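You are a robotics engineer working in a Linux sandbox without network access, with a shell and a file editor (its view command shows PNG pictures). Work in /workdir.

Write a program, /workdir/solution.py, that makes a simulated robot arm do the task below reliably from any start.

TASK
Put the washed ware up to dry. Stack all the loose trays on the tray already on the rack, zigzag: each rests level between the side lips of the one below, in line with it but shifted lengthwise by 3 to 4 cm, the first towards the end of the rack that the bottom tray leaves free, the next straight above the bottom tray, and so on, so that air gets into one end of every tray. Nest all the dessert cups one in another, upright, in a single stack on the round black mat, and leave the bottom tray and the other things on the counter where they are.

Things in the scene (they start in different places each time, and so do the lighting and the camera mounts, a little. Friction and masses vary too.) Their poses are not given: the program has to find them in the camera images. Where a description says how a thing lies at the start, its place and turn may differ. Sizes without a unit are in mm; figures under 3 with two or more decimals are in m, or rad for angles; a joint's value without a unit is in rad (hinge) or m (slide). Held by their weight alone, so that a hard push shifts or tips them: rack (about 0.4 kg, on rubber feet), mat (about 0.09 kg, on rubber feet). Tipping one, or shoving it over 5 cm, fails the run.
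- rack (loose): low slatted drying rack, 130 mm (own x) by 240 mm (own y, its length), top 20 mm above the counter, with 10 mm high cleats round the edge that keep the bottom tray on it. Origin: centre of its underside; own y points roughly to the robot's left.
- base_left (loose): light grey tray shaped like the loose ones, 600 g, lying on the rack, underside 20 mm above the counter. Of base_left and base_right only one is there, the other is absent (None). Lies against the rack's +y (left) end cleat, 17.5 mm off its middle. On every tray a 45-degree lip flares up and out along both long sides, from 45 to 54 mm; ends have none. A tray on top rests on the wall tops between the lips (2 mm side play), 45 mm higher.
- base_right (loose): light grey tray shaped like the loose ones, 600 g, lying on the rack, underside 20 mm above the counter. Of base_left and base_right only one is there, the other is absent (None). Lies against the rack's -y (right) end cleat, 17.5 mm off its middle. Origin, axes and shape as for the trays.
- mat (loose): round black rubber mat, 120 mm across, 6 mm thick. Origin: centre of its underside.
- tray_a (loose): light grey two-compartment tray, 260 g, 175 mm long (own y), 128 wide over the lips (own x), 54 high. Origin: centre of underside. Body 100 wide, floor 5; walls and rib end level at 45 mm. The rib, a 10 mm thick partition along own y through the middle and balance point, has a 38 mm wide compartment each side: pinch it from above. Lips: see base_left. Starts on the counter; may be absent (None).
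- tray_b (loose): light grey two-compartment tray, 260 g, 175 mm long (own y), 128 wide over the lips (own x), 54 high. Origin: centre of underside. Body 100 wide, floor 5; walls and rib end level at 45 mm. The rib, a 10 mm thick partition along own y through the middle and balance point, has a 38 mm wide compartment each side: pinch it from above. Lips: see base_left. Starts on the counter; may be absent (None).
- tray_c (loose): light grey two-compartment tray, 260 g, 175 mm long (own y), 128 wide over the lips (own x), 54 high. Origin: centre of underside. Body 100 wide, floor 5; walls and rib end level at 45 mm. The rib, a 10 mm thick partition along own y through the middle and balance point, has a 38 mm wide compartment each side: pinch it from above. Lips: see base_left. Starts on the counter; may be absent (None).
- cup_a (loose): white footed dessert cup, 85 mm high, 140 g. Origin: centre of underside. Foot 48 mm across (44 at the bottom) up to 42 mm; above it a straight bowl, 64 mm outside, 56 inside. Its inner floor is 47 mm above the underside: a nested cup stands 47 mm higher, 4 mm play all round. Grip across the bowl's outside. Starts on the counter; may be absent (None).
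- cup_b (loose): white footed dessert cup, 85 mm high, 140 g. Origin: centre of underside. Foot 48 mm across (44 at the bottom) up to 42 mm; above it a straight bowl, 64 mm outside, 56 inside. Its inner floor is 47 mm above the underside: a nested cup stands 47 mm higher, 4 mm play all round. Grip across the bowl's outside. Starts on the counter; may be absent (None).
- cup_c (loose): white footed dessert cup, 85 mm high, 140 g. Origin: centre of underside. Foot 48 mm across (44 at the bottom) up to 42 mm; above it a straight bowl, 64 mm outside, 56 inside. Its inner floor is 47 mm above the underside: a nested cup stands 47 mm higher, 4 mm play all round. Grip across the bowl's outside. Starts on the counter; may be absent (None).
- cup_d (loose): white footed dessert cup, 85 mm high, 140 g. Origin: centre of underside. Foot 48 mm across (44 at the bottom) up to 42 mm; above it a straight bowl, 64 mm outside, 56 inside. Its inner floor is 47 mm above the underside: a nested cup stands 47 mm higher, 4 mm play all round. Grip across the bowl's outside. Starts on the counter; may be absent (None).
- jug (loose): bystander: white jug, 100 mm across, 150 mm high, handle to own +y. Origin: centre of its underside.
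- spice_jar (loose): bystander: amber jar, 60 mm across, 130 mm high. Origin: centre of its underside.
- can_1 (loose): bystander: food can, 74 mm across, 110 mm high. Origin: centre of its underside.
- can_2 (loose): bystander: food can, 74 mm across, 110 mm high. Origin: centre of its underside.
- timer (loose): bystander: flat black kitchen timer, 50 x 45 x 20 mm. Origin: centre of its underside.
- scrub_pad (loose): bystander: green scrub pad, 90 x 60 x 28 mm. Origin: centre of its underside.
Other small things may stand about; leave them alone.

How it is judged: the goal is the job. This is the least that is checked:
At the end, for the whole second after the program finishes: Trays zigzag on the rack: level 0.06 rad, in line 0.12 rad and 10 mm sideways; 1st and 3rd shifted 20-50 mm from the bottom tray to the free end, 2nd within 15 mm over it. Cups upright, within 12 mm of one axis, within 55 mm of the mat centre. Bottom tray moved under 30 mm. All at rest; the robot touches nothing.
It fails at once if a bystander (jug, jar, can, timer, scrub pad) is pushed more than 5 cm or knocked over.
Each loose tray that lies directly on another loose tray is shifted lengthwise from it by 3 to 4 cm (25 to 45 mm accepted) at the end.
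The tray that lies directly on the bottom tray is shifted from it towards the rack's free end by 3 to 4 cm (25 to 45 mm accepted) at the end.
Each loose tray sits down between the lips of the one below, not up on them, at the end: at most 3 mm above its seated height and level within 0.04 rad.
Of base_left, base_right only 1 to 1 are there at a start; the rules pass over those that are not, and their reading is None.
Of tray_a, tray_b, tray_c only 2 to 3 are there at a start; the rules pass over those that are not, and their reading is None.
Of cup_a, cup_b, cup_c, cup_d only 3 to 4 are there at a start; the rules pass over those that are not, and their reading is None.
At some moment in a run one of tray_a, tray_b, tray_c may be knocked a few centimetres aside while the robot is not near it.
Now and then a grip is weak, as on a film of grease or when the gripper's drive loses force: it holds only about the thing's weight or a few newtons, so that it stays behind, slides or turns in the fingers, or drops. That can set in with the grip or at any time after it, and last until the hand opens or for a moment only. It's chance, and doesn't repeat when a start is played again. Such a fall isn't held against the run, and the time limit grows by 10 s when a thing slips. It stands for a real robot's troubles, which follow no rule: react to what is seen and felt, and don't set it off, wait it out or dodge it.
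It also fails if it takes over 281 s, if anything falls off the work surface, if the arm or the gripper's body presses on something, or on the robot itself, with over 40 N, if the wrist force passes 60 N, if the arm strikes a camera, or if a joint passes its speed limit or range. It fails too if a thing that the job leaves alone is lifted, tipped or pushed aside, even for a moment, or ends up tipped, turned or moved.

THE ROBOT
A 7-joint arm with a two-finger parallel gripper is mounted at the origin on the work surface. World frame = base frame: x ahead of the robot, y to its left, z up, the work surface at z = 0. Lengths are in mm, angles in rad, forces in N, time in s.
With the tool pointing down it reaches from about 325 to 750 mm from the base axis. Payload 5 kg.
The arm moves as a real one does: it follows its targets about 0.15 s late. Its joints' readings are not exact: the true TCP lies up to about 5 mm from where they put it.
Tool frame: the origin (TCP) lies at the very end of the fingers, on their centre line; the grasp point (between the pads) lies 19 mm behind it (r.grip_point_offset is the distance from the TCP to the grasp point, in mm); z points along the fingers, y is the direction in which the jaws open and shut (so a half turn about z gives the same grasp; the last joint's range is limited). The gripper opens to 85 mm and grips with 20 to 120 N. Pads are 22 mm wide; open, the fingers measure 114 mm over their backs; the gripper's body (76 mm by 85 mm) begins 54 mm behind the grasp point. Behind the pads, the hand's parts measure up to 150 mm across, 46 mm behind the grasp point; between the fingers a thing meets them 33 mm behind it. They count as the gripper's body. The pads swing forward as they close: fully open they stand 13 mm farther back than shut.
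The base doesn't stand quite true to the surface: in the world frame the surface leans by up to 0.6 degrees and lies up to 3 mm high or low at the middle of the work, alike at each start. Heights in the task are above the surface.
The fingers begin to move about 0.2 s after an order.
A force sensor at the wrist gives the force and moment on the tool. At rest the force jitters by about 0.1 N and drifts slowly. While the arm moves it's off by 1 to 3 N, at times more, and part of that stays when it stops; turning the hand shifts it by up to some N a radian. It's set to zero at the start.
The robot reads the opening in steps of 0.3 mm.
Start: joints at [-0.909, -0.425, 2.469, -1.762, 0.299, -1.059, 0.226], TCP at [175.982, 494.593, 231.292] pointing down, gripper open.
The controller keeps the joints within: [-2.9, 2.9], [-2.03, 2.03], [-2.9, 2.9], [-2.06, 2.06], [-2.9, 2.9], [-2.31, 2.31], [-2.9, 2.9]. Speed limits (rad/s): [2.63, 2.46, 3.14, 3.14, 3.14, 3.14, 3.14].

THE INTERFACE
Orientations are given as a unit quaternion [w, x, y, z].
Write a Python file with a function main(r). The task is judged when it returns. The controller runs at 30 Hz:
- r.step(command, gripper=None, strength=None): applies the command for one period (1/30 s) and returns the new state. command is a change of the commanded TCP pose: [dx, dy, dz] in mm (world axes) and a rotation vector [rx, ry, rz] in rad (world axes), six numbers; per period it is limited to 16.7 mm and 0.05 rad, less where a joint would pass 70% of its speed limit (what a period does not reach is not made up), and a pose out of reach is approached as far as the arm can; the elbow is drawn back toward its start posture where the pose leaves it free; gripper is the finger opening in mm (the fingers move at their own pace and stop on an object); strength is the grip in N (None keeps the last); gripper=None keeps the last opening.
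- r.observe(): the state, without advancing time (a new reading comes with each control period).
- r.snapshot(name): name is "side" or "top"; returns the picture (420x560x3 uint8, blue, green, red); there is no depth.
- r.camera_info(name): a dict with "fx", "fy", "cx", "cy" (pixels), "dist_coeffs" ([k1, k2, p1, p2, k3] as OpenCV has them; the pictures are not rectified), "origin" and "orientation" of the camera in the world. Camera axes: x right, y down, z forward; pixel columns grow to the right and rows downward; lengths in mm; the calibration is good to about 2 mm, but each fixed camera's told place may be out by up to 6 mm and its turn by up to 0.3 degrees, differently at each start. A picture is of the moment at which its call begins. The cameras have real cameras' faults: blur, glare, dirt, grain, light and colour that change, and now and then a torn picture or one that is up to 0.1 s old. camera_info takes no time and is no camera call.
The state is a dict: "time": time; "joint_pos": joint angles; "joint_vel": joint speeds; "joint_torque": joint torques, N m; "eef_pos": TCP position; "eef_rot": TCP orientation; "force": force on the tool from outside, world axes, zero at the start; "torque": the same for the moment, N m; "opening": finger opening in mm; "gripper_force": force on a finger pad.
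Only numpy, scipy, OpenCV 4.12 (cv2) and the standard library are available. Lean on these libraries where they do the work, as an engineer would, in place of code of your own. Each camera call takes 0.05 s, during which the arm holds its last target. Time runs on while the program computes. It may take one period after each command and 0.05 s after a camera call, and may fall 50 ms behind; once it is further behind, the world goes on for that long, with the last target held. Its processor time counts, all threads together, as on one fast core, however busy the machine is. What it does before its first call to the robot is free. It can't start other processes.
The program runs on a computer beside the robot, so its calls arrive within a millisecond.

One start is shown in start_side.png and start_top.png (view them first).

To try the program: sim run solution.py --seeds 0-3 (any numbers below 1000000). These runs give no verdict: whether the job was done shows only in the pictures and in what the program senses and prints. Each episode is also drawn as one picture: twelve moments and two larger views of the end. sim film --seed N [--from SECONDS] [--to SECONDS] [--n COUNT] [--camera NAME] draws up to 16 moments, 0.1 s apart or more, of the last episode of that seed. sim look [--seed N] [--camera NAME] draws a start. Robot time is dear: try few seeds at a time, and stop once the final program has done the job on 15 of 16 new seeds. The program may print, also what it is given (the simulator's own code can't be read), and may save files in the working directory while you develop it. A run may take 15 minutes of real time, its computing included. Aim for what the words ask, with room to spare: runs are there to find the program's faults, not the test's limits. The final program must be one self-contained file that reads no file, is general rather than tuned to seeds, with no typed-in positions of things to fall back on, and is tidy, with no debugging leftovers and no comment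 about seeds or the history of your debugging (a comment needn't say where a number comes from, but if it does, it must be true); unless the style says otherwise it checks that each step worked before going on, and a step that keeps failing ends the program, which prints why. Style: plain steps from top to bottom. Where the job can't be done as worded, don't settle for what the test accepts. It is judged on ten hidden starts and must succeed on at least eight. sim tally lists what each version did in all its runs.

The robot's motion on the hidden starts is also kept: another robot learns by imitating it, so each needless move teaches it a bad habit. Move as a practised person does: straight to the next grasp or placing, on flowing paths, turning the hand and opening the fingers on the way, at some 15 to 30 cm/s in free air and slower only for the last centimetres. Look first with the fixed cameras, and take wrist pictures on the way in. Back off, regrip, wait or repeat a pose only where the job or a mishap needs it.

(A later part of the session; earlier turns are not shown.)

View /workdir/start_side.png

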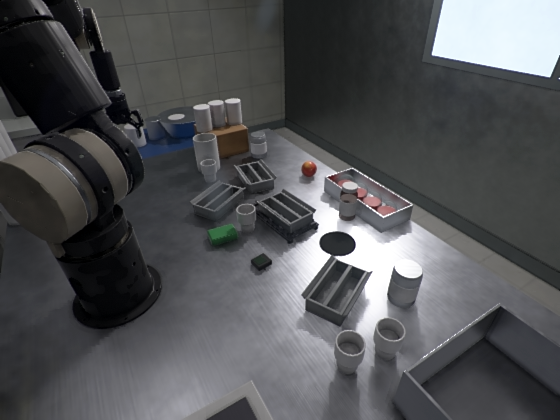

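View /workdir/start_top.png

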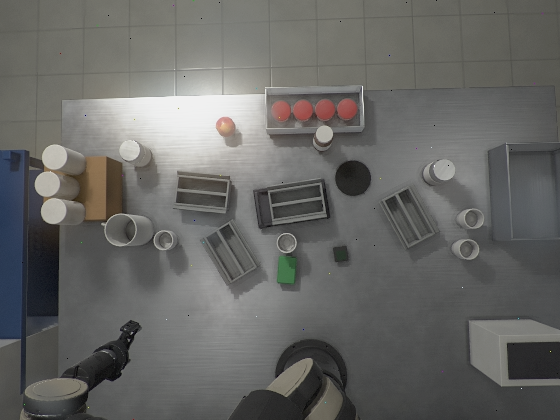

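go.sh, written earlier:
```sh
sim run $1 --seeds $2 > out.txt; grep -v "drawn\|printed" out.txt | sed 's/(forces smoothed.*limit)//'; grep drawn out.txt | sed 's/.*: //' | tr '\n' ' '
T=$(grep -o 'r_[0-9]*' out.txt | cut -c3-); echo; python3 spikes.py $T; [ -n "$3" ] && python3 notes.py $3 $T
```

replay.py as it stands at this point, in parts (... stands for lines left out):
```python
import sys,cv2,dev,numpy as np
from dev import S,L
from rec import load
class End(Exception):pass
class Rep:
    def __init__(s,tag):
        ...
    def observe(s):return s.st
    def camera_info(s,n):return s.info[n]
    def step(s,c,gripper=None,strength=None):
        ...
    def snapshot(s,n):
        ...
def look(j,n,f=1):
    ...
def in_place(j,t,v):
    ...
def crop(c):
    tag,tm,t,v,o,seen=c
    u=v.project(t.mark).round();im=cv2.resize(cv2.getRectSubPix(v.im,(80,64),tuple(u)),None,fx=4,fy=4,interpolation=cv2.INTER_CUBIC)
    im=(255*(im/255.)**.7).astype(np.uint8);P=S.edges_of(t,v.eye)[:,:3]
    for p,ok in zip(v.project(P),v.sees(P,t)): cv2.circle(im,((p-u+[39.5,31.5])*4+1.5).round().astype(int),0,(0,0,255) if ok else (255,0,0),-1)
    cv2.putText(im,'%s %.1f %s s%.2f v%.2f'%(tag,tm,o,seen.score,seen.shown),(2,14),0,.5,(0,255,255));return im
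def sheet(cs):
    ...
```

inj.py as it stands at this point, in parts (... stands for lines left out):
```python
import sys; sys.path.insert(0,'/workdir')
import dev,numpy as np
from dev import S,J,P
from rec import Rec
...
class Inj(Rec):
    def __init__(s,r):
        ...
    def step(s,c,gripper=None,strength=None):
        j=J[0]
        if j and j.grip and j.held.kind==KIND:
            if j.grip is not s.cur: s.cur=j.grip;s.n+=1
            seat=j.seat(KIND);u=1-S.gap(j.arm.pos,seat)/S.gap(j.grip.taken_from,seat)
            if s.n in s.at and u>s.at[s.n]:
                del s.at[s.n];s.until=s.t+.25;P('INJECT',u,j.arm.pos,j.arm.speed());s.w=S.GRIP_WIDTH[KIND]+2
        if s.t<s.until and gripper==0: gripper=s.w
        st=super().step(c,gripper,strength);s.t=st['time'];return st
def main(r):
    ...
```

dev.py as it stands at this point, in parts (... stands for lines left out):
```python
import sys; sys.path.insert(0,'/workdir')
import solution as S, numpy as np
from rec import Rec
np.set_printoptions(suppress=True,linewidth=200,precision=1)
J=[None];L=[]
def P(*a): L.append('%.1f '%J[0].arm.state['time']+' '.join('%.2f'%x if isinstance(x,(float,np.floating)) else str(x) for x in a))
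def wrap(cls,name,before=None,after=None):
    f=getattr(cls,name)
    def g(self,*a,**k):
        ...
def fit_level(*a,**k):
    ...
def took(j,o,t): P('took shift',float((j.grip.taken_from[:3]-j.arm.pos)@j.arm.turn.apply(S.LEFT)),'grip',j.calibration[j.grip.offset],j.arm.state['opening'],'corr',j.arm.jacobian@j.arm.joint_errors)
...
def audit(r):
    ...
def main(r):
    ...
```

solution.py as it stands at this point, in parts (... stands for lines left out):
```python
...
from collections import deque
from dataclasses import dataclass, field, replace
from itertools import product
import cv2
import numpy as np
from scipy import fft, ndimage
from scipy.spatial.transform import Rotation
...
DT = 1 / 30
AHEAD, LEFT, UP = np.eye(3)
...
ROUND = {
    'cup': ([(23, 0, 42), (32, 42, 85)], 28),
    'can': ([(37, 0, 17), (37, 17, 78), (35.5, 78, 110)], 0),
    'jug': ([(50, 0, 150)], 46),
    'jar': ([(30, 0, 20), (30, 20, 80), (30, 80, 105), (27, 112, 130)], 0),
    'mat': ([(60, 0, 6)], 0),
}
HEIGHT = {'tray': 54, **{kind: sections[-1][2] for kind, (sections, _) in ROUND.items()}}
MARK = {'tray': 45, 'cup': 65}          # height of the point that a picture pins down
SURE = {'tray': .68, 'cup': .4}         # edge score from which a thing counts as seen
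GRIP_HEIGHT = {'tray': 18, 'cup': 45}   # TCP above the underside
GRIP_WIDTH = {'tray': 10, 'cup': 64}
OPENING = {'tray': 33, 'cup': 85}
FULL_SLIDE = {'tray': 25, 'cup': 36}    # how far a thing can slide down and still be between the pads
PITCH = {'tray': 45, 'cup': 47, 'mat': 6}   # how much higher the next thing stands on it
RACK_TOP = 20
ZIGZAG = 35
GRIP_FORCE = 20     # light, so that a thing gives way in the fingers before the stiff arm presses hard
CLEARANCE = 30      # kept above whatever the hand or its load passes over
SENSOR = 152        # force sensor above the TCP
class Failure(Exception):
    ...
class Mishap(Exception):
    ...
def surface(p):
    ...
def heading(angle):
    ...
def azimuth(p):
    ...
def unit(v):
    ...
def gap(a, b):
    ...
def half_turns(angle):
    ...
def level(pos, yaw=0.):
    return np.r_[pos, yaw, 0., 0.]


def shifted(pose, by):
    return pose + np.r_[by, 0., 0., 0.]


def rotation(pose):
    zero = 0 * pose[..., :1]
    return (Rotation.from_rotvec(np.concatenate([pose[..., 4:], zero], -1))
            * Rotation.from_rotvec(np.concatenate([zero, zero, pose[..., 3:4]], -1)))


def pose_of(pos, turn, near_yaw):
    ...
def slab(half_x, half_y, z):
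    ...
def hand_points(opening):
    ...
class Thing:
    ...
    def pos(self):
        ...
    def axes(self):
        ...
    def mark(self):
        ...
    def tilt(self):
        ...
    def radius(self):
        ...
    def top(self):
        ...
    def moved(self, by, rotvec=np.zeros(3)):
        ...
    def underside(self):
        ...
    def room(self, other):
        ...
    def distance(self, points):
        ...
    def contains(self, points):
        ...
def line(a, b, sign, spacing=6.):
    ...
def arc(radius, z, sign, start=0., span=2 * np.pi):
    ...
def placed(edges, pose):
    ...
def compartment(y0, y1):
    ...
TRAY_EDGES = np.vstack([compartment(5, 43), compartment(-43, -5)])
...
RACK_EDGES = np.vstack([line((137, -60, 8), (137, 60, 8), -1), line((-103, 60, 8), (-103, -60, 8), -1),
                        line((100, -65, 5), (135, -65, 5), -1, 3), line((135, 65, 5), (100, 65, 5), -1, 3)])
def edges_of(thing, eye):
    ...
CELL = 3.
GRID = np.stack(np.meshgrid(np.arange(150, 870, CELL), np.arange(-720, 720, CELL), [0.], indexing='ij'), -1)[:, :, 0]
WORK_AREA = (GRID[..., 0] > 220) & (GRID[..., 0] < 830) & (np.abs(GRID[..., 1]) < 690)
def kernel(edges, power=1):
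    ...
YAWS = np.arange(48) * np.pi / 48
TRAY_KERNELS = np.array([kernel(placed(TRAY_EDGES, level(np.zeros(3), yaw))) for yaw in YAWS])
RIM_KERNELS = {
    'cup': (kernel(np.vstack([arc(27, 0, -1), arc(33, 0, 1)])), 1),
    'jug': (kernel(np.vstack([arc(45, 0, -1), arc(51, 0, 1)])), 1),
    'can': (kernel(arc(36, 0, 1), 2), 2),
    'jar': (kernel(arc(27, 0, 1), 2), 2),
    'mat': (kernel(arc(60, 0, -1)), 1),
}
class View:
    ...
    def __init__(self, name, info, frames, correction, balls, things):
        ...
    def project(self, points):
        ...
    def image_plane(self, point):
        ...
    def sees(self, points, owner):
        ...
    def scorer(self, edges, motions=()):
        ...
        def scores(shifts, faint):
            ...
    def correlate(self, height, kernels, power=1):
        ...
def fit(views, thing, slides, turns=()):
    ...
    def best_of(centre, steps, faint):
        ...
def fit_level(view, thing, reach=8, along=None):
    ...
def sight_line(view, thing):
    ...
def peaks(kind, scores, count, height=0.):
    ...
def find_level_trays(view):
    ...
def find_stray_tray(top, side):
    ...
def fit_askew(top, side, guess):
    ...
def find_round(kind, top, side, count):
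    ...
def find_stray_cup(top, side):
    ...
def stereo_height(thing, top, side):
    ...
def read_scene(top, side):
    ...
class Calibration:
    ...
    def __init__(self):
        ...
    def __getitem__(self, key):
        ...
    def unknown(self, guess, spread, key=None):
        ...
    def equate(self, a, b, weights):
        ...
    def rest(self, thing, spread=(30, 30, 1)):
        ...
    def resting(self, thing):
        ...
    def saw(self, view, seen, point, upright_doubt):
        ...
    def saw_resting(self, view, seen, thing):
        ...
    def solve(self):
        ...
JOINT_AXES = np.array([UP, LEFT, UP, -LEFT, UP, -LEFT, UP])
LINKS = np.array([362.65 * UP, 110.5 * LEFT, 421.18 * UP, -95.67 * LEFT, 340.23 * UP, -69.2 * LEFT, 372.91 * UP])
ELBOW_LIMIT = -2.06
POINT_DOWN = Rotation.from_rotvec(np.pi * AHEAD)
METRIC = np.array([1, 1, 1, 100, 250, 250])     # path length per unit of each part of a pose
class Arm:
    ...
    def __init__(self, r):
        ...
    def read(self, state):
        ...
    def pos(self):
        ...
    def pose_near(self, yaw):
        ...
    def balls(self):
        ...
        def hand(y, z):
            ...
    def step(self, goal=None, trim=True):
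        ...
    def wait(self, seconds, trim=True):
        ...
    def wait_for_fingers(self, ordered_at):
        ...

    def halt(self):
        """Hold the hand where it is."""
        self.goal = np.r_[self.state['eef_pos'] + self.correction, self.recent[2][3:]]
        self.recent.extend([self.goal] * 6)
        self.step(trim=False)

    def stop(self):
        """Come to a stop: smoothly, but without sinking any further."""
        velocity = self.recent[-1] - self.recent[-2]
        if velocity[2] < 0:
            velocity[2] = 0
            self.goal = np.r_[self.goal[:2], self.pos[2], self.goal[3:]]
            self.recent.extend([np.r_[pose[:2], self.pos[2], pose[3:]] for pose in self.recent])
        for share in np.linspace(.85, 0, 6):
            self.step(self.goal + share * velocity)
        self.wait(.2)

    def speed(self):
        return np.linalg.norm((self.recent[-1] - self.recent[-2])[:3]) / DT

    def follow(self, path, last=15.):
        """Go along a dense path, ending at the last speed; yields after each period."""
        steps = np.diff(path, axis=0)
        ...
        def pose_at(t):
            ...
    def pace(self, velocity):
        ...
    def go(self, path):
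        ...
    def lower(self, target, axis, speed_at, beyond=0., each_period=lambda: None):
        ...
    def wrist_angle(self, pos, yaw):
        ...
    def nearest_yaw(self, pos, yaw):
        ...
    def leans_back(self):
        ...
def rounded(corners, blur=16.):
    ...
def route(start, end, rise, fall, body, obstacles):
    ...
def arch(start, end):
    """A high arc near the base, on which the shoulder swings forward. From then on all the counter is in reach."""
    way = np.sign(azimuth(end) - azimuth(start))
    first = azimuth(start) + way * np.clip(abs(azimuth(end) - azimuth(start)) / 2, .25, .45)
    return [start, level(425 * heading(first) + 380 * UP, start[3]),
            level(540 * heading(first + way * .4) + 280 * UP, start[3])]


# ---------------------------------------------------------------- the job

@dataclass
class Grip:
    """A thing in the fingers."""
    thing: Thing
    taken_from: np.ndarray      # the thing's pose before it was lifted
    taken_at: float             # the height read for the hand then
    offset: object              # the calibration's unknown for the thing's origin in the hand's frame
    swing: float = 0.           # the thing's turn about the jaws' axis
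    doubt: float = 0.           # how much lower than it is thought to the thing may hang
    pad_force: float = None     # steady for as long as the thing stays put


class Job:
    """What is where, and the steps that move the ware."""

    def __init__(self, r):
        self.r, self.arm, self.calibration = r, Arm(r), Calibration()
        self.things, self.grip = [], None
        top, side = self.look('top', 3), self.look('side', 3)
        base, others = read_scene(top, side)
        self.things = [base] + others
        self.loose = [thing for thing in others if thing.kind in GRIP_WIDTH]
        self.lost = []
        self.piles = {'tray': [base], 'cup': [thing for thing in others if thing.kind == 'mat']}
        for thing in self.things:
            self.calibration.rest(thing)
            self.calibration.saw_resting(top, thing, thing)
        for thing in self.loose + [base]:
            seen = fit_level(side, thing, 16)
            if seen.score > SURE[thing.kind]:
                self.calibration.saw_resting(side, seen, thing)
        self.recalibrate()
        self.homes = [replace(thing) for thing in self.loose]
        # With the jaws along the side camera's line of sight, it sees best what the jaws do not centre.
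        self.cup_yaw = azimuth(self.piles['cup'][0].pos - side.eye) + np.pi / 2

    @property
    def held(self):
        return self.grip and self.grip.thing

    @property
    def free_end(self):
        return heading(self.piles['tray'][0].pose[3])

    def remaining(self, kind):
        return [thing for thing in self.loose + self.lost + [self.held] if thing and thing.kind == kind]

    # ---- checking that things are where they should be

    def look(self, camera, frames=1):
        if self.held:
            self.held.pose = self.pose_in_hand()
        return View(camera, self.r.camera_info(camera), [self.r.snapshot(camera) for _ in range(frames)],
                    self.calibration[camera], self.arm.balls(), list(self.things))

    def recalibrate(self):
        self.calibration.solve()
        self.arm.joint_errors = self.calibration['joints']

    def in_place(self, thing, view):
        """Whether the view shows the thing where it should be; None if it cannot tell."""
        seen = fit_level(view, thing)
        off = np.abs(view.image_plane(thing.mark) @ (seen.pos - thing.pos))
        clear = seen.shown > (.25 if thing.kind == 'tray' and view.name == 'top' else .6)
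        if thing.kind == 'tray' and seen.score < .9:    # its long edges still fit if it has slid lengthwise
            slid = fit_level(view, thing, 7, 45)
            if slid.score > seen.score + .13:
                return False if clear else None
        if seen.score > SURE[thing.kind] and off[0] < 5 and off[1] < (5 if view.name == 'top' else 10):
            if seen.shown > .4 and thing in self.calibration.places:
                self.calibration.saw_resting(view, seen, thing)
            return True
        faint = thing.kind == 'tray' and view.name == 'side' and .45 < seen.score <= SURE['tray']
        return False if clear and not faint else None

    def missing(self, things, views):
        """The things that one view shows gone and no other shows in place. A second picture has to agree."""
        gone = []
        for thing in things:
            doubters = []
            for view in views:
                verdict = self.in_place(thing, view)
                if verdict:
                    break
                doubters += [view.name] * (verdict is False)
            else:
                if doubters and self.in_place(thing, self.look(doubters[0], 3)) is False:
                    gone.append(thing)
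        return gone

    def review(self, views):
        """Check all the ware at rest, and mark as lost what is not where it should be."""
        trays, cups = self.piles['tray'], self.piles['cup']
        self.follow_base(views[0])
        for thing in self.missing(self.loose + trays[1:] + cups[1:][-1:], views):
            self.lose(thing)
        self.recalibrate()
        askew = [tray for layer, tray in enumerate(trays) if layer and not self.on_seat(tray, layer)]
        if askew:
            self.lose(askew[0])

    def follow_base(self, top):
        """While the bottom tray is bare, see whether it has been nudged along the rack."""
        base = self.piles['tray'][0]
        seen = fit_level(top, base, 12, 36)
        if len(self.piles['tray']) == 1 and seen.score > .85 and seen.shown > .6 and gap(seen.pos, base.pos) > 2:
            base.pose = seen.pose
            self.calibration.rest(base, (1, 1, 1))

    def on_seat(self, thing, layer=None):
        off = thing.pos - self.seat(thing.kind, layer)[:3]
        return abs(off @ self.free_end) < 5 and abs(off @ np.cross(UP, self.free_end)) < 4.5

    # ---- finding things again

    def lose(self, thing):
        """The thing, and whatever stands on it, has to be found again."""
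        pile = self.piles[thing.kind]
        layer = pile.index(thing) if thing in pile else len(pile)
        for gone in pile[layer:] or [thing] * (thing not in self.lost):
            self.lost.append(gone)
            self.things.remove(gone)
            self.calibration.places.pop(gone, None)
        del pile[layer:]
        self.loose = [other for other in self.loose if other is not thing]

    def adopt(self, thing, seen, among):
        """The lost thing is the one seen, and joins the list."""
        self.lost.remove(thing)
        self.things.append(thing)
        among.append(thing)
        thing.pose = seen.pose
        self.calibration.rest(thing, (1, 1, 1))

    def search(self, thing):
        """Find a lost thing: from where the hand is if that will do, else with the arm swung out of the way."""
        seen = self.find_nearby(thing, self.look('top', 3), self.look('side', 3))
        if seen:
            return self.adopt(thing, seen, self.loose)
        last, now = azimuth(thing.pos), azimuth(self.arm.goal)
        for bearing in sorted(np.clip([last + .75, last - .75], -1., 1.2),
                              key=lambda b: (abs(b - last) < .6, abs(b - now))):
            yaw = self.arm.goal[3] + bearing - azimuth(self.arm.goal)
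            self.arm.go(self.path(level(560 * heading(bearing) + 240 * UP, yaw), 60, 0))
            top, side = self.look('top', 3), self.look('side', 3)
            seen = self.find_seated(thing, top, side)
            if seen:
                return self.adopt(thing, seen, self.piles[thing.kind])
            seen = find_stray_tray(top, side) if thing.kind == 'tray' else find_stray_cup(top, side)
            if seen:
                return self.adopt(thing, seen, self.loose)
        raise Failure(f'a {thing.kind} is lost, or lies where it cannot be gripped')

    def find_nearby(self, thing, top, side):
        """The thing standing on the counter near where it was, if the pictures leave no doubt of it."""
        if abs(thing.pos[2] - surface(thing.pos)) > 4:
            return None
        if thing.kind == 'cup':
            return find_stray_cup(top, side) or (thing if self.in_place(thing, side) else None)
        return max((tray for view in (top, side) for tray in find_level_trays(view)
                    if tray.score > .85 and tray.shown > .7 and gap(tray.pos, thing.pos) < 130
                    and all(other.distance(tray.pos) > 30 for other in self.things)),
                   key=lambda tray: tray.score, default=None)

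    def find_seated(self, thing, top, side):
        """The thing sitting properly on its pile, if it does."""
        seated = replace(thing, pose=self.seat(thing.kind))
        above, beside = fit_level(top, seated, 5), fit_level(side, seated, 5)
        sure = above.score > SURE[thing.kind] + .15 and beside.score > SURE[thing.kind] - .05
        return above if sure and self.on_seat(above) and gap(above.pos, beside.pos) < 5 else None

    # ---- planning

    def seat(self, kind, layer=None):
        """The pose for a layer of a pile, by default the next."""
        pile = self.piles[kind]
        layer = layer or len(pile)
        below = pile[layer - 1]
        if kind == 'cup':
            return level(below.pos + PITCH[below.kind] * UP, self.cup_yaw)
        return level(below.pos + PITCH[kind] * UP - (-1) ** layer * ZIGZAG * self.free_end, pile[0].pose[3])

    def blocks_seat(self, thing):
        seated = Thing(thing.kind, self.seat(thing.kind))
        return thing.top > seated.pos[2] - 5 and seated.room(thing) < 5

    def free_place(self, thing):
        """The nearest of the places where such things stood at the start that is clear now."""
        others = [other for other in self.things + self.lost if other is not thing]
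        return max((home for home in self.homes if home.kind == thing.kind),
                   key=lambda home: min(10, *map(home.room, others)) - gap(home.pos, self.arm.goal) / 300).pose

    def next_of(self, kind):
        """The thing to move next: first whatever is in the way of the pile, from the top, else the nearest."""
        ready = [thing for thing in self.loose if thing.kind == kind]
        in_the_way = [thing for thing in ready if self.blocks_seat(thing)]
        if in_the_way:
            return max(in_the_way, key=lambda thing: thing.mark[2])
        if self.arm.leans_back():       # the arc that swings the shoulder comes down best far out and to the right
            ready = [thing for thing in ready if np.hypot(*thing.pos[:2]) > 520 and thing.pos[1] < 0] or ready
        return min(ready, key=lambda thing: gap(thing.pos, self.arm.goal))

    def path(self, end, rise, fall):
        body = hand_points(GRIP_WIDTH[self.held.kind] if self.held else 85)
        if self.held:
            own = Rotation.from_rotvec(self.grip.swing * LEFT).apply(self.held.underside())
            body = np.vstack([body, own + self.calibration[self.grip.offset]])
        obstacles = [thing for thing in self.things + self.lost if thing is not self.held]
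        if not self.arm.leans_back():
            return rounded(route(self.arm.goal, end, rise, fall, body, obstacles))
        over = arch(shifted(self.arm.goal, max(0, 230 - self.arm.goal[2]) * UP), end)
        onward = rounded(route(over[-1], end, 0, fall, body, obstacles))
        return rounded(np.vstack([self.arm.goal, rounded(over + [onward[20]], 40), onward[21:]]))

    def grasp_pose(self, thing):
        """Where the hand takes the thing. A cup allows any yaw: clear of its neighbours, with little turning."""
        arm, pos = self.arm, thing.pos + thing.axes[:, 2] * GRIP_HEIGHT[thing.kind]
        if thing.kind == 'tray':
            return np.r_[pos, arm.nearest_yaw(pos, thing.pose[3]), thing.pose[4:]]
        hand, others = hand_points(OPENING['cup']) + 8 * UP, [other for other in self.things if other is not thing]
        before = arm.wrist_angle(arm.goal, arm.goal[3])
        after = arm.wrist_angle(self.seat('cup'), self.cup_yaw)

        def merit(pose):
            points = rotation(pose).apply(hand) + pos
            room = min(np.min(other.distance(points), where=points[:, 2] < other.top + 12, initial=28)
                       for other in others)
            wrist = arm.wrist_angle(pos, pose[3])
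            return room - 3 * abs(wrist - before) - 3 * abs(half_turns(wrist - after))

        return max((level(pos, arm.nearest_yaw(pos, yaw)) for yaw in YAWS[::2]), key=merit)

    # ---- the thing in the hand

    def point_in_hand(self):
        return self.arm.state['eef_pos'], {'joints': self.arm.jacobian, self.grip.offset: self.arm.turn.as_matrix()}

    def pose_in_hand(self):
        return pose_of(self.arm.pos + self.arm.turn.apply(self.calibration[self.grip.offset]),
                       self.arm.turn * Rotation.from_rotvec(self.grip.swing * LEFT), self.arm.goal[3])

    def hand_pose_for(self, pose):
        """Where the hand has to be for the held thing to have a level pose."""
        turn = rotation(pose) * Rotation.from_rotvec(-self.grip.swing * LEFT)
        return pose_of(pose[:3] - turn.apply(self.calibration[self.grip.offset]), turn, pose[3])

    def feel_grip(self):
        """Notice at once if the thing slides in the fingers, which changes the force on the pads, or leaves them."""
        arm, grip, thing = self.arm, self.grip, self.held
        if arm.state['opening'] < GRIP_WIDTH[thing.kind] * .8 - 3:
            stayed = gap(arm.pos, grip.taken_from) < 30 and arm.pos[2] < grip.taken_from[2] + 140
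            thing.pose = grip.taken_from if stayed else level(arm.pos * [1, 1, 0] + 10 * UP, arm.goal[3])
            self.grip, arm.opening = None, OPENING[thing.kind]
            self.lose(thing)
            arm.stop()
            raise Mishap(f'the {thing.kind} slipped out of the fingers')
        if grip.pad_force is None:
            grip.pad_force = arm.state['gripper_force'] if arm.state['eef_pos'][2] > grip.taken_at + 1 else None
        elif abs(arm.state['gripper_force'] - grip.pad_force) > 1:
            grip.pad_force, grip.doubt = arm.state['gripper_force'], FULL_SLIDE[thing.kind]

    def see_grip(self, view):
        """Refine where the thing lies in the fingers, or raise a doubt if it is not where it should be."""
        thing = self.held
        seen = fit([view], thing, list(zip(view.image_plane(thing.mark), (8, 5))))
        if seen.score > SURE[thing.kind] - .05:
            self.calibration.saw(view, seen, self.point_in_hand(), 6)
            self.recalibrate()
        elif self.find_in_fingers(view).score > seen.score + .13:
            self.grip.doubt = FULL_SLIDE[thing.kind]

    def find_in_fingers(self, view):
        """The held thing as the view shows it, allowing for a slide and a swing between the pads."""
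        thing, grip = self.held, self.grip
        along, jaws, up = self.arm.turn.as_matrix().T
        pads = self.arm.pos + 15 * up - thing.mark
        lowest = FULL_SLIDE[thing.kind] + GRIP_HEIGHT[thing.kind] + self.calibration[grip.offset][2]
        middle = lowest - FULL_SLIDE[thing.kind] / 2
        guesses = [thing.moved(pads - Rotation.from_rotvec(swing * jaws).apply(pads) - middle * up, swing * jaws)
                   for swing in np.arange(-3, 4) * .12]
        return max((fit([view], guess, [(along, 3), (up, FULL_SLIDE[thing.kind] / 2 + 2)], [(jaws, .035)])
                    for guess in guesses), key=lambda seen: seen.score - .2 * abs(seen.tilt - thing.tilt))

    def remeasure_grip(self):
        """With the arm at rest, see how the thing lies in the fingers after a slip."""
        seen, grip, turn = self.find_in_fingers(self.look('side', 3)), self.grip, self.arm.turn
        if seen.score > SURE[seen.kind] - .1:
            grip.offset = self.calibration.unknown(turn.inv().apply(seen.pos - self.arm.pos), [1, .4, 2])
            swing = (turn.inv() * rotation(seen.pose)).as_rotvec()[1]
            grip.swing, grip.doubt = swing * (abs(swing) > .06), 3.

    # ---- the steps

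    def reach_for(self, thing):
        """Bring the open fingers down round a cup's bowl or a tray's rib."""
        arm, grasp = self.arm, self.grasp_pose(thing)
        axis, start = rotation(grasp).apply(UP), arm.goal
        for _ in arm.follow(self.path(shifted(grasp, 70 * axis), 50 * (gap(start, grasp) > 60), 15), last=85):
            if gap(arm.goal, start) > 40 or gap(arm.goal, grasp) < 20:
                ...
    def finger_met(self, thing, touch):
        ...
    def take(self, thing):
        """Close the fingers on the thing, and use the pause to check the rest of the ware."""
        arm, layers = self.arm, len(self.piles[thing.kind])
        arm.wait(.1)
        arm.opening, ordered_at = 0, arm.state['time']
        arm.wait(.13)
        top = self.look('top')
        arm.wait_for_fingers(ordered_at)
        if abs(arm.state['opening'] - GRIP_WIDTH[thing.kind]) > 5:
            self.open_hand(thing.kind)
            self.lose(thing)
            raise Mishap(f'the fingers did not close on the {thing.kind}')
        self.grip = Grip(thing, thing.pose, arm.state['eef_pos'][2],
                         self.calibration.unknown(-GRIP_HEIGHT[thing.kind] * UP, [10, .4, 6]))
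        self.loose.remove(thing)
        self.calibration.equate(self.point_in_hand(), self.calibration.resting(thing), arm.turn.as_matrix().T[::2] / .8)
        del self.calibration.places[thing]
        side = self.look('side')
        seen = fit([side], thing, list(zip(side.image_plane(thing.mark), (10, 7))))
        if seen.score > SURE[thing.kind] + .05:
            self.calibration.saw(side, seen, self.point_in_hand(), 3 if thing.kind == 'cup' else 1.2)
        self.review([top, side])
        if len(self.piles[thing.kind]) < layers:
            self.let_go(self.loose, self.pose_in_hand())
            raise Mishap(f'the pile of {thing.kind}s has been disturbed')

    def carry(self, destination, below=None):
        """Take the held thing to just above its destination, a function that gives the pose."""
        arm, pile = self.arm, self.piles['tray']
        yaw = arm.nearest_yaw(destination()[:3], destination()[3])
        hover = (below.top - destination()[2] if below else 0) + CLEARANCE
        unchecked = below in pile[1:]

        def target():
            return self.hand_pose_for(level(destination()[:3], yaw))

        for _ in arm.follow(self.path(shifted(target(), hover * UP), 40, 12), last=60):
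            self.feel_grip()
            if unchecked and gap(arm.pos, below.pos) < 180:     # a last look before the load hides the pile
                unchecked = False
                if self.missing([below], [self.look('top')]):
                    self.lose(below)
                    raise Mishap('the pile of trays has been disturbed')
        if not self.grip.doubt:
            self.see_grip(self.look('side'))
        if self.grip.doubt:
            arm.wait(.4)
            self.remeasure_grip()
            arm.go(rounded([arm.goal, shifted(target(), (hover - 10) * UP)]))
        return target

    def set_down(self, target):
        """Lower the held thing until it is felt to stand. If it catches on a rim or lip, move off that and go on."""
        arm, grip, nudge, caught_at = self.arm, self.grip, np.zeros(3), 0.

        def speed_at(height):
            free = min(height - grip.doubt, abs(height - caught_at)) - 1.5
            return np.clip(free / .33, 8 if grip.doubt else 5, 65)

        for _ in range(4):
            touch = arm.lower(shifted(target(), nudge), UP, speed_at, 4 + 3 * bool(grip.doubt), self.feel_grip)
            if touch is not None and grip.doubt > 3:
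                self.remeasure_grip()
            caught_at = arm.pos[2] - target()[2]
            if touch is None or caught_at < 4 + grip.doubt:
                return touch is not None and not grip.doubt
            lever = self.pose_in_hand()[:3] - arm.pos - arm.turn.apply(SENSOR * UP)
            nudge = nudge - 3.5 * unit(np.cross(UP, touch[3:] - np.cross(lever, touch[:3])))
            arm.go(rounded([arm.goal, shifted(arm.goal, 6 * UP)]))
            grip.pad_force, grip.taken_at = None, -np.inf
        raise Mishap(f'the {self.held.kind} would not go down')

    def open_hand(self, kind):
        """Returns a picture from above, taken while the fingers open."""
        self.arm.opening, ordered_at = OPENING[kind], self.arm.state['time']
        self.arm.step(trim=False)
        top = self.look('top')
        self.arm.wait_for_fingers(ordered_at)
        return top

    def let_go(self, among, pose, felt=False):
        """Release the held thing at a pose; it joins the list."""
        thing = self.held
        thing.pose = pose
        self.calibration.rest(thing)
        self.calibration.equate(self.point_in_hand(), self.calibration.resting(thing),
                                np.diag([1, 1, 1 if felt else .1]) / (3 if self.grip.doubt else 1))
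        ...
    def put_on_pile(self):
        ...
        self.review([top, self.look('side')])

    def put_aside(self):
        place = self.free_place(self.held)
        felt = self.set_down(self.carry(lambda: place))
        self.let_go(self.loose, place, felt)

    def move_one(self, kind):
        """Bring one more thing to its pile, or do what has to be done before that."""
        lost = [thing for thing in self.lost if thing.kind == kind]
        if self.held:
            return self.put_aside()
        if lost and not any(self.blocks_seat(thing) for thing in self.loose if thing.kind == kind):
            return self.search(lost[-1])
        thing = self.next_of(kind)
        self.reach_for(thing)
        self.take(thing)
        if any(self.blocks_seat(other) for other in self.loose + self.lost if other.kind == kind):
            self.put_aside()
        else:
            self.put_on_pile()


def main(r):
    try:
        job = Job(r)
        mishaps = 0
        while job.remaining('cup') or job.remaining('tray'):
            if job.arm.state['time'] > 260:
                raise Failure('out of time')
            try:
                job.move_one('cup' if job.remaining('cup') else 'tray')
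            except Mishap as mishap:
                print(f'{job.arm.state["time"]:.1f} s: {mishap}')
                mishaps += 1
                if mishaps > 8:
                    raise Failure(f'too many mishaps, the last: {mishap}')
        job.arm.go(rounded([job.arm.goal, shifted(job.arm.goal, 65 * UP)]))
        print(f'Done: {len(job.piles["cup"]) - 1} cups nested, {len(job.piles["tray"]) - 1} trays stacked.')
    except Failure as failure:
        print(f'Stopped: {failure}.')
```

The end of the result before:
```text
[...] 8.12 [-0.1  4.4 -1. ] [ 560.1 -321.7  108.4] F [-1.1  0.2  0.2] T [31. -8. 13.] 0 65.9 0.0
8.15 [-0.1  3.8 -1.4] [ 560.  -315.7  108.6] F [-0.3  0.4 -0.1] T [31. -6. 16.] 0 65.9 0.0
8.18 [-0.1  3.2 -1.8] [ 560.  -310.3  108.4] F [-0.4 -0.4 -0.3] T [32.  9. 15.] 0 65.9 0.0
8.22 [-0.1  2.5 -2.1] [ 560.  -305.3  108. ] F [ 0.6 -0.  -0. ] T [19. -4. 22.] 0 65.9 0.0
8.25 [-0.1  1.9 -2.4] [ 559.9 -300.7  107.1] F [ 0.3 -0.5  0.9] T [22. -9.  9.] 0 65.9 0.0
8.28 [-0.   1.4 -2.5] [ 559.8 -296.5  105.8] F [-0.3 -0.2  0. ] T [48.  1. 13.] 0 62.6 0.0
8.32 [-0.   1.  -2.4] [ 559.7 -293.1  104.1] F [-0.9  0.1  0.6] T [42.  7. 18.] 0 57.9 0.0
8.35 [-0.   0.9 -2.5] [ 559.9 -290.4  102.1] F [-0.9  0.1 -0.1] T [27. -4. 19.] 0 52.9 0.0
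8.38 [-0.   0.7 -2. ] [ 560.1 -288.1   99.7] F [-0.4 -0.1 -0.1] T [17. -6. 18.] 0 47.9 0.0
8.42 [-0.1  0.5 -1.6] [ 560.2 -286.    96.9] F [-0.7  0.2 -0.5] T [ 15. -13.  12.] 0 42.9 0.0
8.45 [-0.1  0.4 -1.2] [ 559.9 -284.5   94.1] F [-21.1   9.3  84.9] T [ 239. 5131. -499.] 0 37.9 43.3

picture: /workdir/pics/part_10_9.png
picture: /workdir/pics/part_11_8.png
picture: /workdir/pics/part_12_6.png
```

```bash
cd /workdir && cat > rp2.py <<'E'
from replay import *
import pickle,replay
G=[];sg=S.Job.see_grip;rm=S.Job.find_in_fingers
def rec(kind):
    def f(j,v):
        t=S.replace(j.held);seen=S.fit([v],t,list(zip(v.image_plane(t.mark),(8,5))));w=rm(j,v)
        G.append((replay.tag,j.arm.state['time'],t,v,kind,seen,w,j.arm.pos,j.arm.turn));return sg(j,v) if kind=='see' else w
    return f
S.Job.see_grip=rec('see');S.Job.find_in_fingers=rec('wide')
for tag in sys.argv[1:]:
    replay.tag=tag
    try:S.main(Rep(tag))
    except End:pass
pickle.dump(G,open('/tmp/grips.pk','wb'))
for g in G:print(g[0],'%.1f'%g[1],g[2].kind,g[4],g[5].pos-g[2].pos,'%.2f v%.2f'%(g[5].score,g[5].shown),'| wide',g[6].pos-g[2].pos,'tilt %.2f s%.2f'%(g[6].tilt,g[6].score))
sheet([(g[0],g[1],g[6],g[3],g[4],g[6]) for g in G if g[4]=='wide' or g[5].score<.5])
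E
OMP_NUM_THREADS=1 python3 rp2.py 134970 138273 137231 137993 135686
```

View /workdir/pics/a.png

```text
48.3 s: the tray slipped out of the fingers
Done: 4 cups nested, 3 trays stacked.
42.2 s: the pile of trays has been disturbed
Done: 3 cups nested, 2 trays stacked.
26.9 s: the cup slipped out of the fingers
Done: 3 cups nested, 3 trays stacked.
17.1 s: the cup slipped out of the fingers
Done: 4 cups nested, 3 trays stacked.
9.9 s: the cup slipped out of the fingers
26.6 s: the cup slipped out of the fingers
Done: 3 cups nested, 2 trays stacked.
134970 10.1 cup see [ 6.6 -2.7  1.3] 0.55 v0.60 | wide [ 5.2 -2.8  3.6] tilt 0.04 s0.58
134970 18.1 cup see [ 3.3 -1.5  0.2] 0.52 v0.62 | wide [-0.   0.   1.4] tilt 0.02 s0.51
134970 27.2 cup wide [ 1.6 -0.7  0.2] 0.65 v0.61 | wide [ 3.2 -1.6 -0.6] tilt 0.07 s0.63
134970 39.1 cup see [ 3.2 -1.7  0. ] 0.65 v0.62 | wide [ 3.5 -1.9  0.2] tilt 0.00 s0.63
134970 53.8 tray see [ 2.2 -0.8  1.1] 0.76 v0.67 | wide [-0.5 -4.   3.1] tilt 0.00 s0.74
134970 62.9 tray see [ 3.9 -3.3 -0.6] 0.41 v0.67 | wide [1.  4.1 2.6] tilt 0.07 s0.42
134970 62.9 tray wide [ 3.9 -3.3 -0.6] 0.41 v0.67 | wide [1.  4.1 2.6] tilt 0.07 s0.42
134970 72.0 tray see [ 2.  -2.7 -2.3] 0.58 v0.67 | wide [-1.1 -5.5  0.1] tilt 0.01 s0.56
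134970 72.0 tray wide [ 2.  -2.7 -2.3] 0.58 v0.67 | wide [-1.1 -5.5  0.1] tilt 0.01 s0.56
138273 11.1 cup see [ 2.5 -1.8 -2. ] 0.47 v0.60 | wide [-1.   0.3 -0.2] tilt 0.05 s0.56
138273 18.2 cup see [ 0.1 -0.4 -0.9] 0.62 v0.60 | wide [ 1.4 -0.2 -0.9] tilt 0.03 s0.64
138273 27.4 cup see [ 1.4 -0.3  0.2] 0.66 v0.62 | wide [-2.5  0.7  0.1] tilt 0.05 s0.63
138273 35.8 tray see [-2.7  1.2 -0.6] 0.88 v0.68 | wide [ 0.1  5.9 -3.8] tilt 0.01 s0.86
138273 51.5 tray see [-0.1 -0.2 -0.5] 0.90 v0.68 | wide [ 0.   1.1 -0.8] tilt 0.01 s0.89
138273 59.3 tray see [ 0.6 -0.8 -0.9] 0.93 v0.69 | wide [ 0.  -0.7 -0.6] tilt 0.01 s0.88
137231 9.5 cup see [ 4.5 -2.4  0.5] 0.56 v0.59 | wide [ 0.5 -0.3  1. ] tilt 0.06 s0.50
137231 18.0 cup see [-2.8  3.5  3.6] 0.63 v0.62 | wide [-5.   2.9  3.2] tilt 0.00 s0.53
137231 33.5 cup see [-2.7  1.6  0. ] 0.63 v0.62 | wide [-3.   1.9  0.3] tilt 0.01 s0.58
137231 42.4 tray see [-0.5 -0.3 -0.8] 0.90 v0.64 | wide [ 0.6  3.7 -0.4] tilt 0.03 s0.89
137231 50.8 tray see [-0.5 -0.4 -1. ] 0.92 v0.64 | wide [ 0.5  2.1 -1.7] tilt 0.01 s0.90
137231 59.2 tray see [ 1.4 -0.9  0. ] 0.89 v0.67 | wide [-0.8 -4.8 -4.5] tilt 0.07 s0.88
137993 10.0 cup see [-0.5 -0.5 -1.3] 0.45 v0.62 | wide [ 2.  -0.8 -1.7] tilt 0.05 s0.43
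137993 21.6 cup see [ 2.  -1.6 -1.8] 0.48 v0.60 | wide [ 1.6 -0.4  0.8] tilt 0.01 s0.41
137993 30.4 cup wide [ 0.8 -1.4 -2.3] 0.42 v0.62 | wide [-2.5  1.  -1.4] tilt 0.06 s0.53
137993 42.3 cup see [ 3.8 -1.   1.2] 0.53 v0.60 | wide [ 3.3 -1.3  1.4] tilt 0.01 s0.47
137993 51.4 tray see [-2.2  0.7 -1.1] 0.75 v0.67 | wide [ 0.3  4.3 -4.3] tilt 0.01 s0.75
137993 59.5 tray see [-1.1  0.5 -0.5] 0.71 v0.68 | wide [ 0.1  1.5 -1.5] tilt 0.01 s0.69
137993 68.9 tray see [-0.2 -0.3 -0.9] 0.68 v0.68 | wide [ 0.   0.1 -1.4] tilt 0.00 s0.69
135686 8.4 cup wide [-10.8   3.9  -6.1] 0.51 v0.62 | wide [ -7.4   7.3 -13.7] tilt 0.07 s0.39
135686 18.8 cup see [4.7 1.9 6.2] 0.65 v0.57 | wide [ 1.2 -1.2  4.3] tilt 0.01 s0.34
135686 19.3 cup wide [-3.8 -3.  -6.1] 0.36 v0.56 | wide [ -0.4   0.4 -24. ] tilt 0.02 s0.66
135686 25.3 cup wide [-5.3  8.1  3.1] 0.02 v0.77 | wide [  1.5  -1.4 -26.6] tilt 0.01 s0.24
135686 37.6 cup see [ 2.7 -1.   1.7] 0.63 v0.56 | wide [ 1.6 -1.6  1.9] tilt 0.00 s0.61
135686 45.4 cup see [ 7.  -4.4  2.7] 0.28 v0.58 | wide [ 8.6 -6.8  3.2] tilt 0.19 s0.45
135686 45.4 cup wide [ 7.  -4.4  2.7] 0.28 v0.58 | wide [ 8.6 -6.8  3.2] tilt 0.19 s0.45
135686 45.9 cup wide [-2.4  1.4 -1.1] 0.18 v0.58 | wide [ 5.3 -5.2  2.6] tilt 0.12 s0.41
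135686 57.3 tray see [-3.7  1.9  0. ] 0.93 v0.66 | wide [ 0.9  4.3 -5.4] tilt 0.03 s0.85
135686 65.7 tray see [-0.9 -0.2 -1.2] 0.90 v0.67 | wide [ 0.4  3.9 -2.8] tilt 0.01 s0.88
```

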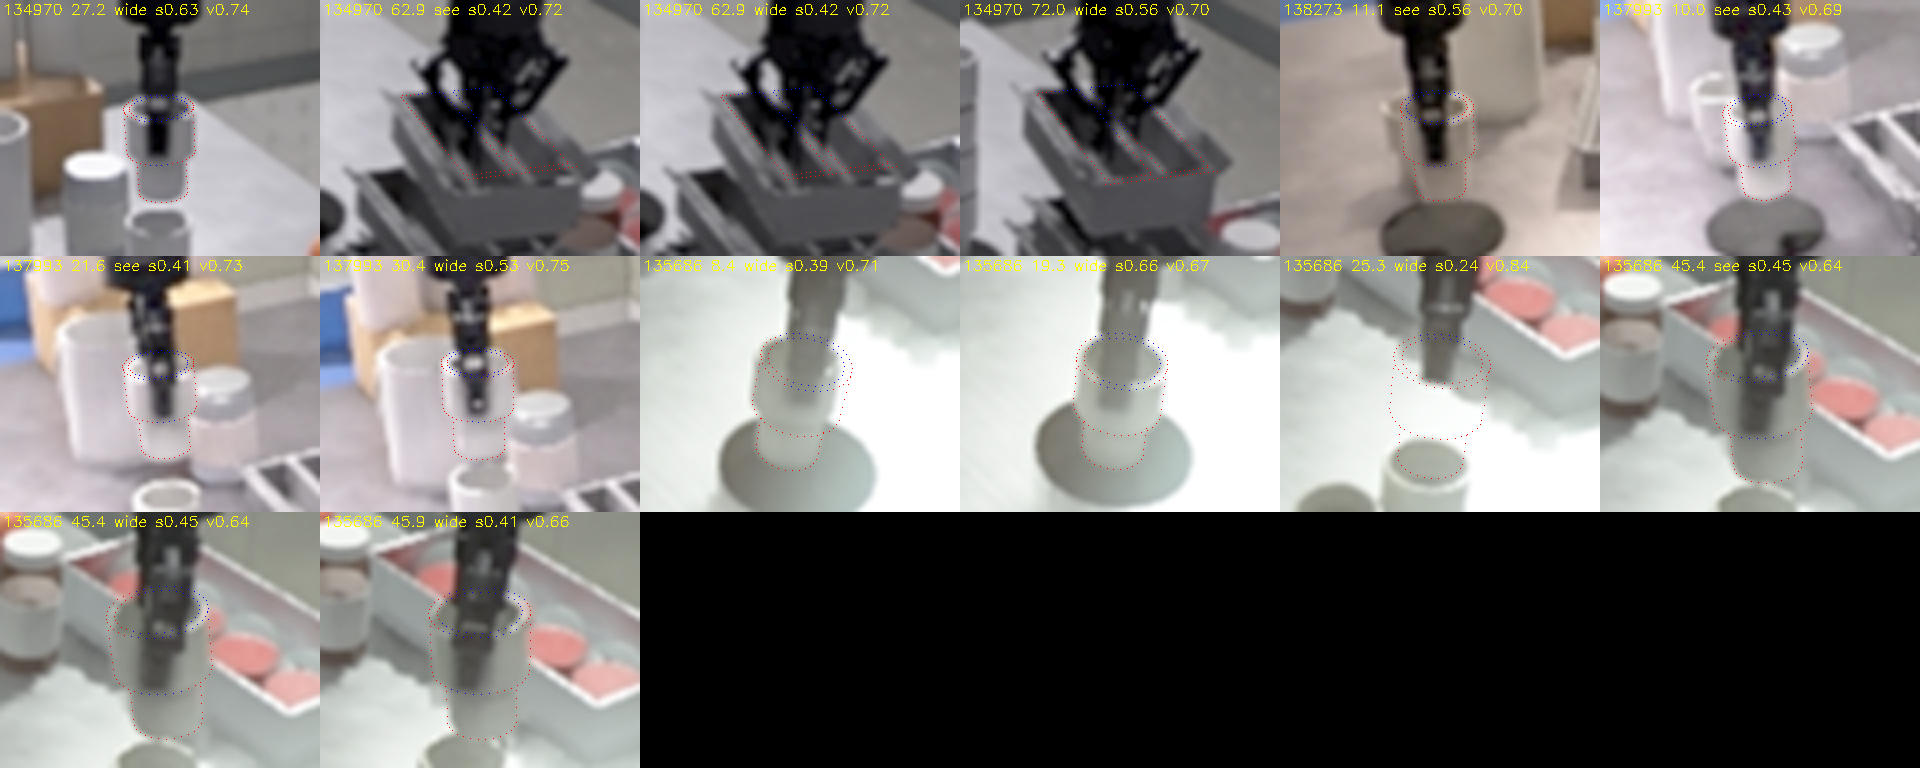

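```bash
cd /workdir && cp solution.py v7.py && python3 - <<'E'
s=open('solution.py').read()
def rep(a,b,n=1):
    global s
    assert s.count(a)==n,(a,s.count(a)); s=s.replace(a,b)
def between(a,b,new):
    global s
    i=s.index(a);j=s.index(b,i);s=s[:i]+new+s[j:]
between("    def stop(self):","    def speed(self):",'''    def stop(self, lowest):
        """Come smoothly to rest, without sinking any further and at least this high; yields after each period."""
        velocity = self.recent[-1] - self.recent[-2]
        velocity[2] = max(velocity[2], 0)
        self.recent.extend([raised_to(pose, self.pos[2]) for pose in self.recent])
        for share in np.maximum(np.arange(5, -9, -1) / 6, 0):
            self.step(raised_to(self.goal + share * velocity, lowest))
            yield

''')
rep('''def rotation(pose):''','''def raised_to(pose, height):
    return shifted(pose, max(height - pose[2], 0) * UP)


def rotation(pose):''')
rep("arch(shifted(self.arm.goal, max(0, 230 - self.arm.goal[2]) * UP), end)","arch(raised_to(self.arm.goal, 230), end)")
rep('''    taken_at: float             # the height read for the hand then
''','''    free_above: float           # the height read for the hand from which the thing hangs free
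''')
rep("own + self.calibration[self.grip.offset]])","own + self.calibration[self.grip.offset] - self.grip.doubt * UP])")
between("    def feel_grip(self):","    # ---- the steps",'''    def feel_grip(self):
        """Stop at once if the thing leaves the fingers, or slides in them, which changes the force on the pads."""
        arm, grip, thing = self.arm, self.grip, self.held
        pad_force = arm.state['gripper_force']
        lifting = gap(arm.pos, grip.taken_from) < 30 and arm.goal[2] > arm.pos[2]
        if pad_force < .3 or arm.state['opening'] < GRIP_WIDTH[thing.kind] * .8 - 3:
            stayed = gap(arm.pos, grip.taken_from) < 30
            thing.pose = grip.taken_from if stayed else level(arm.pos * [1, 1, 0] + 10 * UP, arm.goal[3])
            self.grip, arm.opening = None, OPENING[thing.kind]
            self.lose(thing)
            list(arm.stop(arm.pos[2] + 15))
            raise Mishap(f'the {thing.kind} slipped out of the fingers')
        if grip.pad_force is None:
            grip.pad_force = pad_force if arm.state['eef_pos'][2] > grip.free_above else None
        elif abs(pad_force - grip.pad_force) > 1.5 and grip.doubt < FULL_SLIDE[thing.kind]:
            grip.doubt = FULL_SLIDE[thing.kind]
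            for _ in arm.stop(max(arm.pos[2], (grip.free_above + 48) * lifting)):
                self.feel_grip()
            self.remeasure_grip()
            raise Mishap(f'the {thing.kind} shifted in the fingers')

    def see_grip(self, view):
        """Refine where the thing lies in the fingers."""
        thing = self.held
        seen = fit([view], thing, list(zip(view.image_plane(thing.mark), (8, 5))))
        if seen.score > SURE[thing.kind]:
            self.calibration.saw(view, seen, self.point_in_hand(), 6)
            self.recalibrate()

    def remeasure_grip(self):
        """With the arm at rest, see how far the thing has slid down and swung between the pads."""
        view, arm, grip, thing = self.look('side', 3), self.arm, self.grip, self.held
        _, jaws, up = arm.turn.as_matrix().T
        reach = FULL_SLIDE[thing.kind] / 2
        midway = thing.moved(-(reach + GRIP_HEIGHT[thing.kind] + self.calibration[grip.offset][2]) * up)
        pads = arm.pos + 15 * up - midway.mark

        def swung(angle):
            guess = midway.moved(pads - Rotation.from_rotvec(angle * jaws).apply(pads), angle * jaws)
            return fit([view], guess, [(view.image_plane(guess.mark)[0], 2.3), (up, reach + 2)]), angle

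        seen, angle = max(map(swung, np.arange(-6, 7) * .06), key=lambda fitted: fitted[0].score - abs(fitted[1]) / 2)
        grip.pad_force = arm.state['gripper_force']
        if seen.score > SURE[thing.kind] * .9:
            offset = arm.turn.inv().apply(seen.pos - arm.pos) * [1, 0, 1]
            grip.offset, grip.swing, grip.doubt = self.calibration.unknown(offset, [3, .4, 2]), grip.swing + angle, 4.

''')
rep("Grip(thing, thing.pose, arm.state['eef_pos'][2],","Grip(thing, thing.pose, arm.state['eef_pos'][2] + 1,")
between("    def carry(self","    def open_hand(self",'''    def carry(self, destination, below=None):
        """Take the held thing to just above its destination. Both that and the hand's pose returned are functions."""
        arm = self.arm
        yaw = arm.nearest_yaw(destination()[:3], destination()[3])
        hover = (below.top - destination()[2] if below else 0) + 16 + self.grip.doubt
        unchecked = below in self.piles['tray'][1:]

        def target():
            return self.hand_pose_for(level(destination()[:3], yaw))

        if gap(arm.goal, target()) < 3 and abs(arm.goal - target())[3:].max() < .03:
            return target
        rise = min(max(self.grip.free_above + 40 - arm.goal[2], 0), 40)
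        for _ in arm.follow(self.path(shifted(target(), hover * UP), rise, 26), last=50):
            self.feel_grip()
            if unchecked and gap(arm.pos, below.pos) < 180:     # a last look before the load hides the pile
                unchecked = False
                if self.missing([below], [self.look('top')]):
                    self.lose(below)
                    raise Mishap('the pile of trays has been disturbed')
        self.see_grip(self.look('side'))
        return target

    def set_down(self, target):
        """Lower the held thing until it stands, moving off any rim or lip that it catches on.

        Returns whether the touch tells the height of the place.
        """
        arm, grip, nudge, caught_at = self.arm, self.grip, np.zeros(3), 0.

        def speed_at(height):
            free = min(height - grip.doubt, abs(height - caught_at)) - 1.5
            return np.clip(free / .33, 8 if grip.doubt else 5, 65)

        for _ in range(5):
            touch = arm.lower(shifted(target(), nudge), UP, speed_at, 7 if grip.doubt else 4, self.feel_grip)
            if touch is not None and grip.doubt == FULL_SLIDE[self.held.kind]:
                self.remeasure_grip()
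            caught_at = arm.pos[2] - target()[2]
            if touch is None or caught_at < 4 + grip.doubt:
                return touch is not None and not grip.doubt
            nudge = nudge + 3.5 * self.way_off(touch)
            grip.pad_force, grip.free_above = None, arm.state['eef_pos'][2] + 3
            arm.go(rounded([arm.goal, shifted(arm.goal, 6 * UP)]))
        raise Mishap(f'the {self.held.kind} would not go down')

    def way_off(self, touch):
        """A sloping lip pushes a tray towards its seat; a cup has to move away from where its foot met the rim."""
        force, moment = touch[:3], touch[3:]
        if self.held.kind == 'tray':
            across = heading(self.arm.goal[3] + np.pi / 2)
            return across * np.clip(force @ across / force[2], -1, 1)
        lever = self.pose_in_hand()[:3] - self.arm.pos - self.arm.turn.apply(SENSOR * UP)
        return -unit(np.cross(UP, moment - np.cross(lever, force)))

''')
between("    def move_one(self","def main(r):",'''    def move_one(self, kind):
        """Bring one more thing to its pile, or do what has to be done before that."""
        if not self.held:
            lost = [thing for thing in self.lost if thing.kind == kind]
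            if lost and not any(self.blocks_seat(thing) for thing in self.loose if thing.kind == kind):
                return self.search(lost[-1])
            thing = self.next_of(kind)
            self.reach_for(thing)
            self.take(thing)
        if any(self.blocks_seat(other) for other in self.loose + self.lost if other.kind == self.held.kind):
            self.put_aside()
        else:
            self.put_on_pile()


''')
between("        above, beside = fit_level(top, seated, 5)","    # ---- planning",'''        play = 20 if self.piles[thing.kind][-1].kind == 'mat' else 4.5
        above = fit_level(top, seated, play + 2)
        beside = fit_level(side, above, 5)
        sure = above.score > SURE[thing.kind] + .15 and beside.score > SURE[thing.kind] - .05
        return above if sure and gap(above.pos, seated.pos) < play and gap(above.pos, beside.pos) < 6 else None

''')
rep('''    def on_seat(self, thing, layer=None):
        off = thing.pos - self.seat(thing.kind, layer)[:3]''','''    def on_seat(self, tray, layer):
        off = tray.pos - self.seat('tray', layer)[:3]''')
rep("if mishaps > 8:","if mishaps > 12:")
open('solution.py','w').write(s)
d=open('dev.py').read()
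d='\n'.join(l for l in d.split('\n') if 'find_in_fingers' not in l)
open('dev.py','w').write(d)
d=open('inj.py').read()
d=d.replace("s.until=s.t+.25","s.until=s.t+.2")
open('inj.py','w').write(d)
E
OMP_NUM_THREADS=1 python3 -c "import solution"; rm -f data/r_*.p[0-9]*; bash go.sh inj.py 6-9 x | grep -v "lower None\|took\|REACH"
```

```text
seed 6: ran (20.45 s, 0.32 s of it while the program computed)
  peaks : {'wrist_N': 18.24, 'joint_speed': 0.67}
    9.2 s: the cup slipped out of the fingers
    Stopped: a cup is lost, or lies where it cannot be gripped.
    AUDIT (-0 0.3 0.004 s0.97 v1.00) cups [-0.2  0.2  0. ] 0.94
    saved data/r_134660
seed 7: ran (30.05 s, 0.32 s of it while the program computed)
  peaks : {'wrist_N': 10.53, 'joint_speed': 0.67}
    8.5 s: the cup slipped out of the fingers
    18.8 s: the cup slipped out of the fingers
    Stopped: a cup is lost, or lies where it cannot be gripped.
    AUDIT (-0 -0.9 0.004 s0.99 v1.00) cups [0.6 3.8 6. ] [ 0.  0. -0.] 0.91
    saved data/r_135686
seed 8: ran (42.76 s, 0.34 s of it while the program computed)
  peaks : {'wrist_N': 16.79, 'joint_speed': 0.67}
    8.2 s: the cup slipped out of the fingers
    17.8 s: the cup slipped out of the fingers
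    28.1 s: the cup slipped out of the fingers
    Stopped: a cup is lost, or lies where it cannot be gripped.
    AUDIT (-1 -0.7 0.004 s0.97 v1.00) cups [-1.3 -0.1  6. ] [ 0.6 -2.6  0. ] 0.89
    saved data/r_138276
seed 9: ran (42.55 s, 0.37 s of it while the program computed)
  peaks : {'wrist_N': 16.49, 'joint_speed': 0.67}
    8.6 s: the cup slipped out of the fingers
    18.0 s: the cup slipped out of the fingers
    28.2 s: the cup slipped out of the fingers
    Stopped: a cup is lost, or lies where it cannot be gripped.
    AUDIT (-1 -0.3 0.000 s0.98 v1.00) cups [-2.8  6.   6. ] [-0.  -7.5  0. ] 0.20
    saved data/r_136542
4 run
/workdir/pics/film_43_6.png /workdir/pics/film_43_7.png /workdir/pics/film_43_8.png /workdir/pics/film_43_9.png 
134660: 7.0:24N/0.66(v2) 8.8:2N/0.29(v293) 
135686: 6.6:14N/0.65(v6) 16.1:13N/0.48(v3) 
138276: 6.6:16N/0.76(v6) 16.4:10N/0.31(v4) 17.5:4N/0.31(v117) 25.5:26N/0.90(v2) 
136542: 7.0:10N/0.57(v2) 16.3:15N/0.42(v2) 26.1:22N/0.68(v2) 
== 134660
8.5 INJECT 0.33 [ 459.2 -220.8  130.5] 295.19
8.7 LOSE cup [ 487.4 -157.8   10. ]
9.2 SEARCH
== 135686
7.8 INJECT 0.63 [ 571.9 -294.8  103.7] 112.48
8.0 LOSE cup [ 593.9 -260.4   10. ]
8.5 SEARCH
11.9 ADOPT False cup [ 597.3 -252.3    8.3] [2.36, 0.0, 0.0] 0.89
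18.1 INJECT 0.51 [559.4 100.1 159.7] 299.82
18.3 LOSE cup [566.8  30.8  10. ]
18.8 SEARCH
== 138276
7.5 INJECT 0.43 [ 549.  -332.5  114.4] 171.26
7.8 LOSE cup [ 597.7 -341.9   10. ]
8.2 SEARCH
11.8 ADOPT True cup [ 623.3 -332.3    2.5] [0.0, 0.0, 0.0] 0.89
17.1 INJECT 0.33 [ 624.8 -339.5   99.6] 105.28
17.4 LOSE cup [ 623.3 -332.3    2.5]
17.8 SEARCH
21.5 ADOPT False cup [ 618.4 -351.9    8.5] [2.26, 0.0, 0.0] 0.90
25.6 LOSE tray [ 355.3 -374.2    1.5]
27.4 INJECT 0.62 [ 567.6 -201.5  168.9] 296.74
27.6 LOSE cup [ 589.9 -266.7   10. ]
28.1 SEARCH
== 136542
7.9 INJECT 0.20 [ 563.8 -395.   106.5] 263.72
8.1 LOSE cup [ 561.1 -340.5   10. ]
8.6 SEARCH
11.8 ADOPT True cup [ 562.  -321.2    2.2] [0.0, 0.0, 0.0] 0.89
17.3 INJECT 0.74 [ 560.1 -290.9   99.9] 70.91
17.5 see_grip [ -0.2   0.1 -44.2] 0.00
17.6 LOSE cup [ 558.1 -277.9   10. ]
18.0 SEARCH
21.4 ADOPT False cup [ 555.6 -274.     8.2] [2.35, 0.0, 0.0] 0.87
27.5 INJECT 0.75 [ 527.5 -224.8  172.1] 126.85
27.7 LOSE cup [ 547.1 -260.7   10. ]
28.2 SEARCH
```

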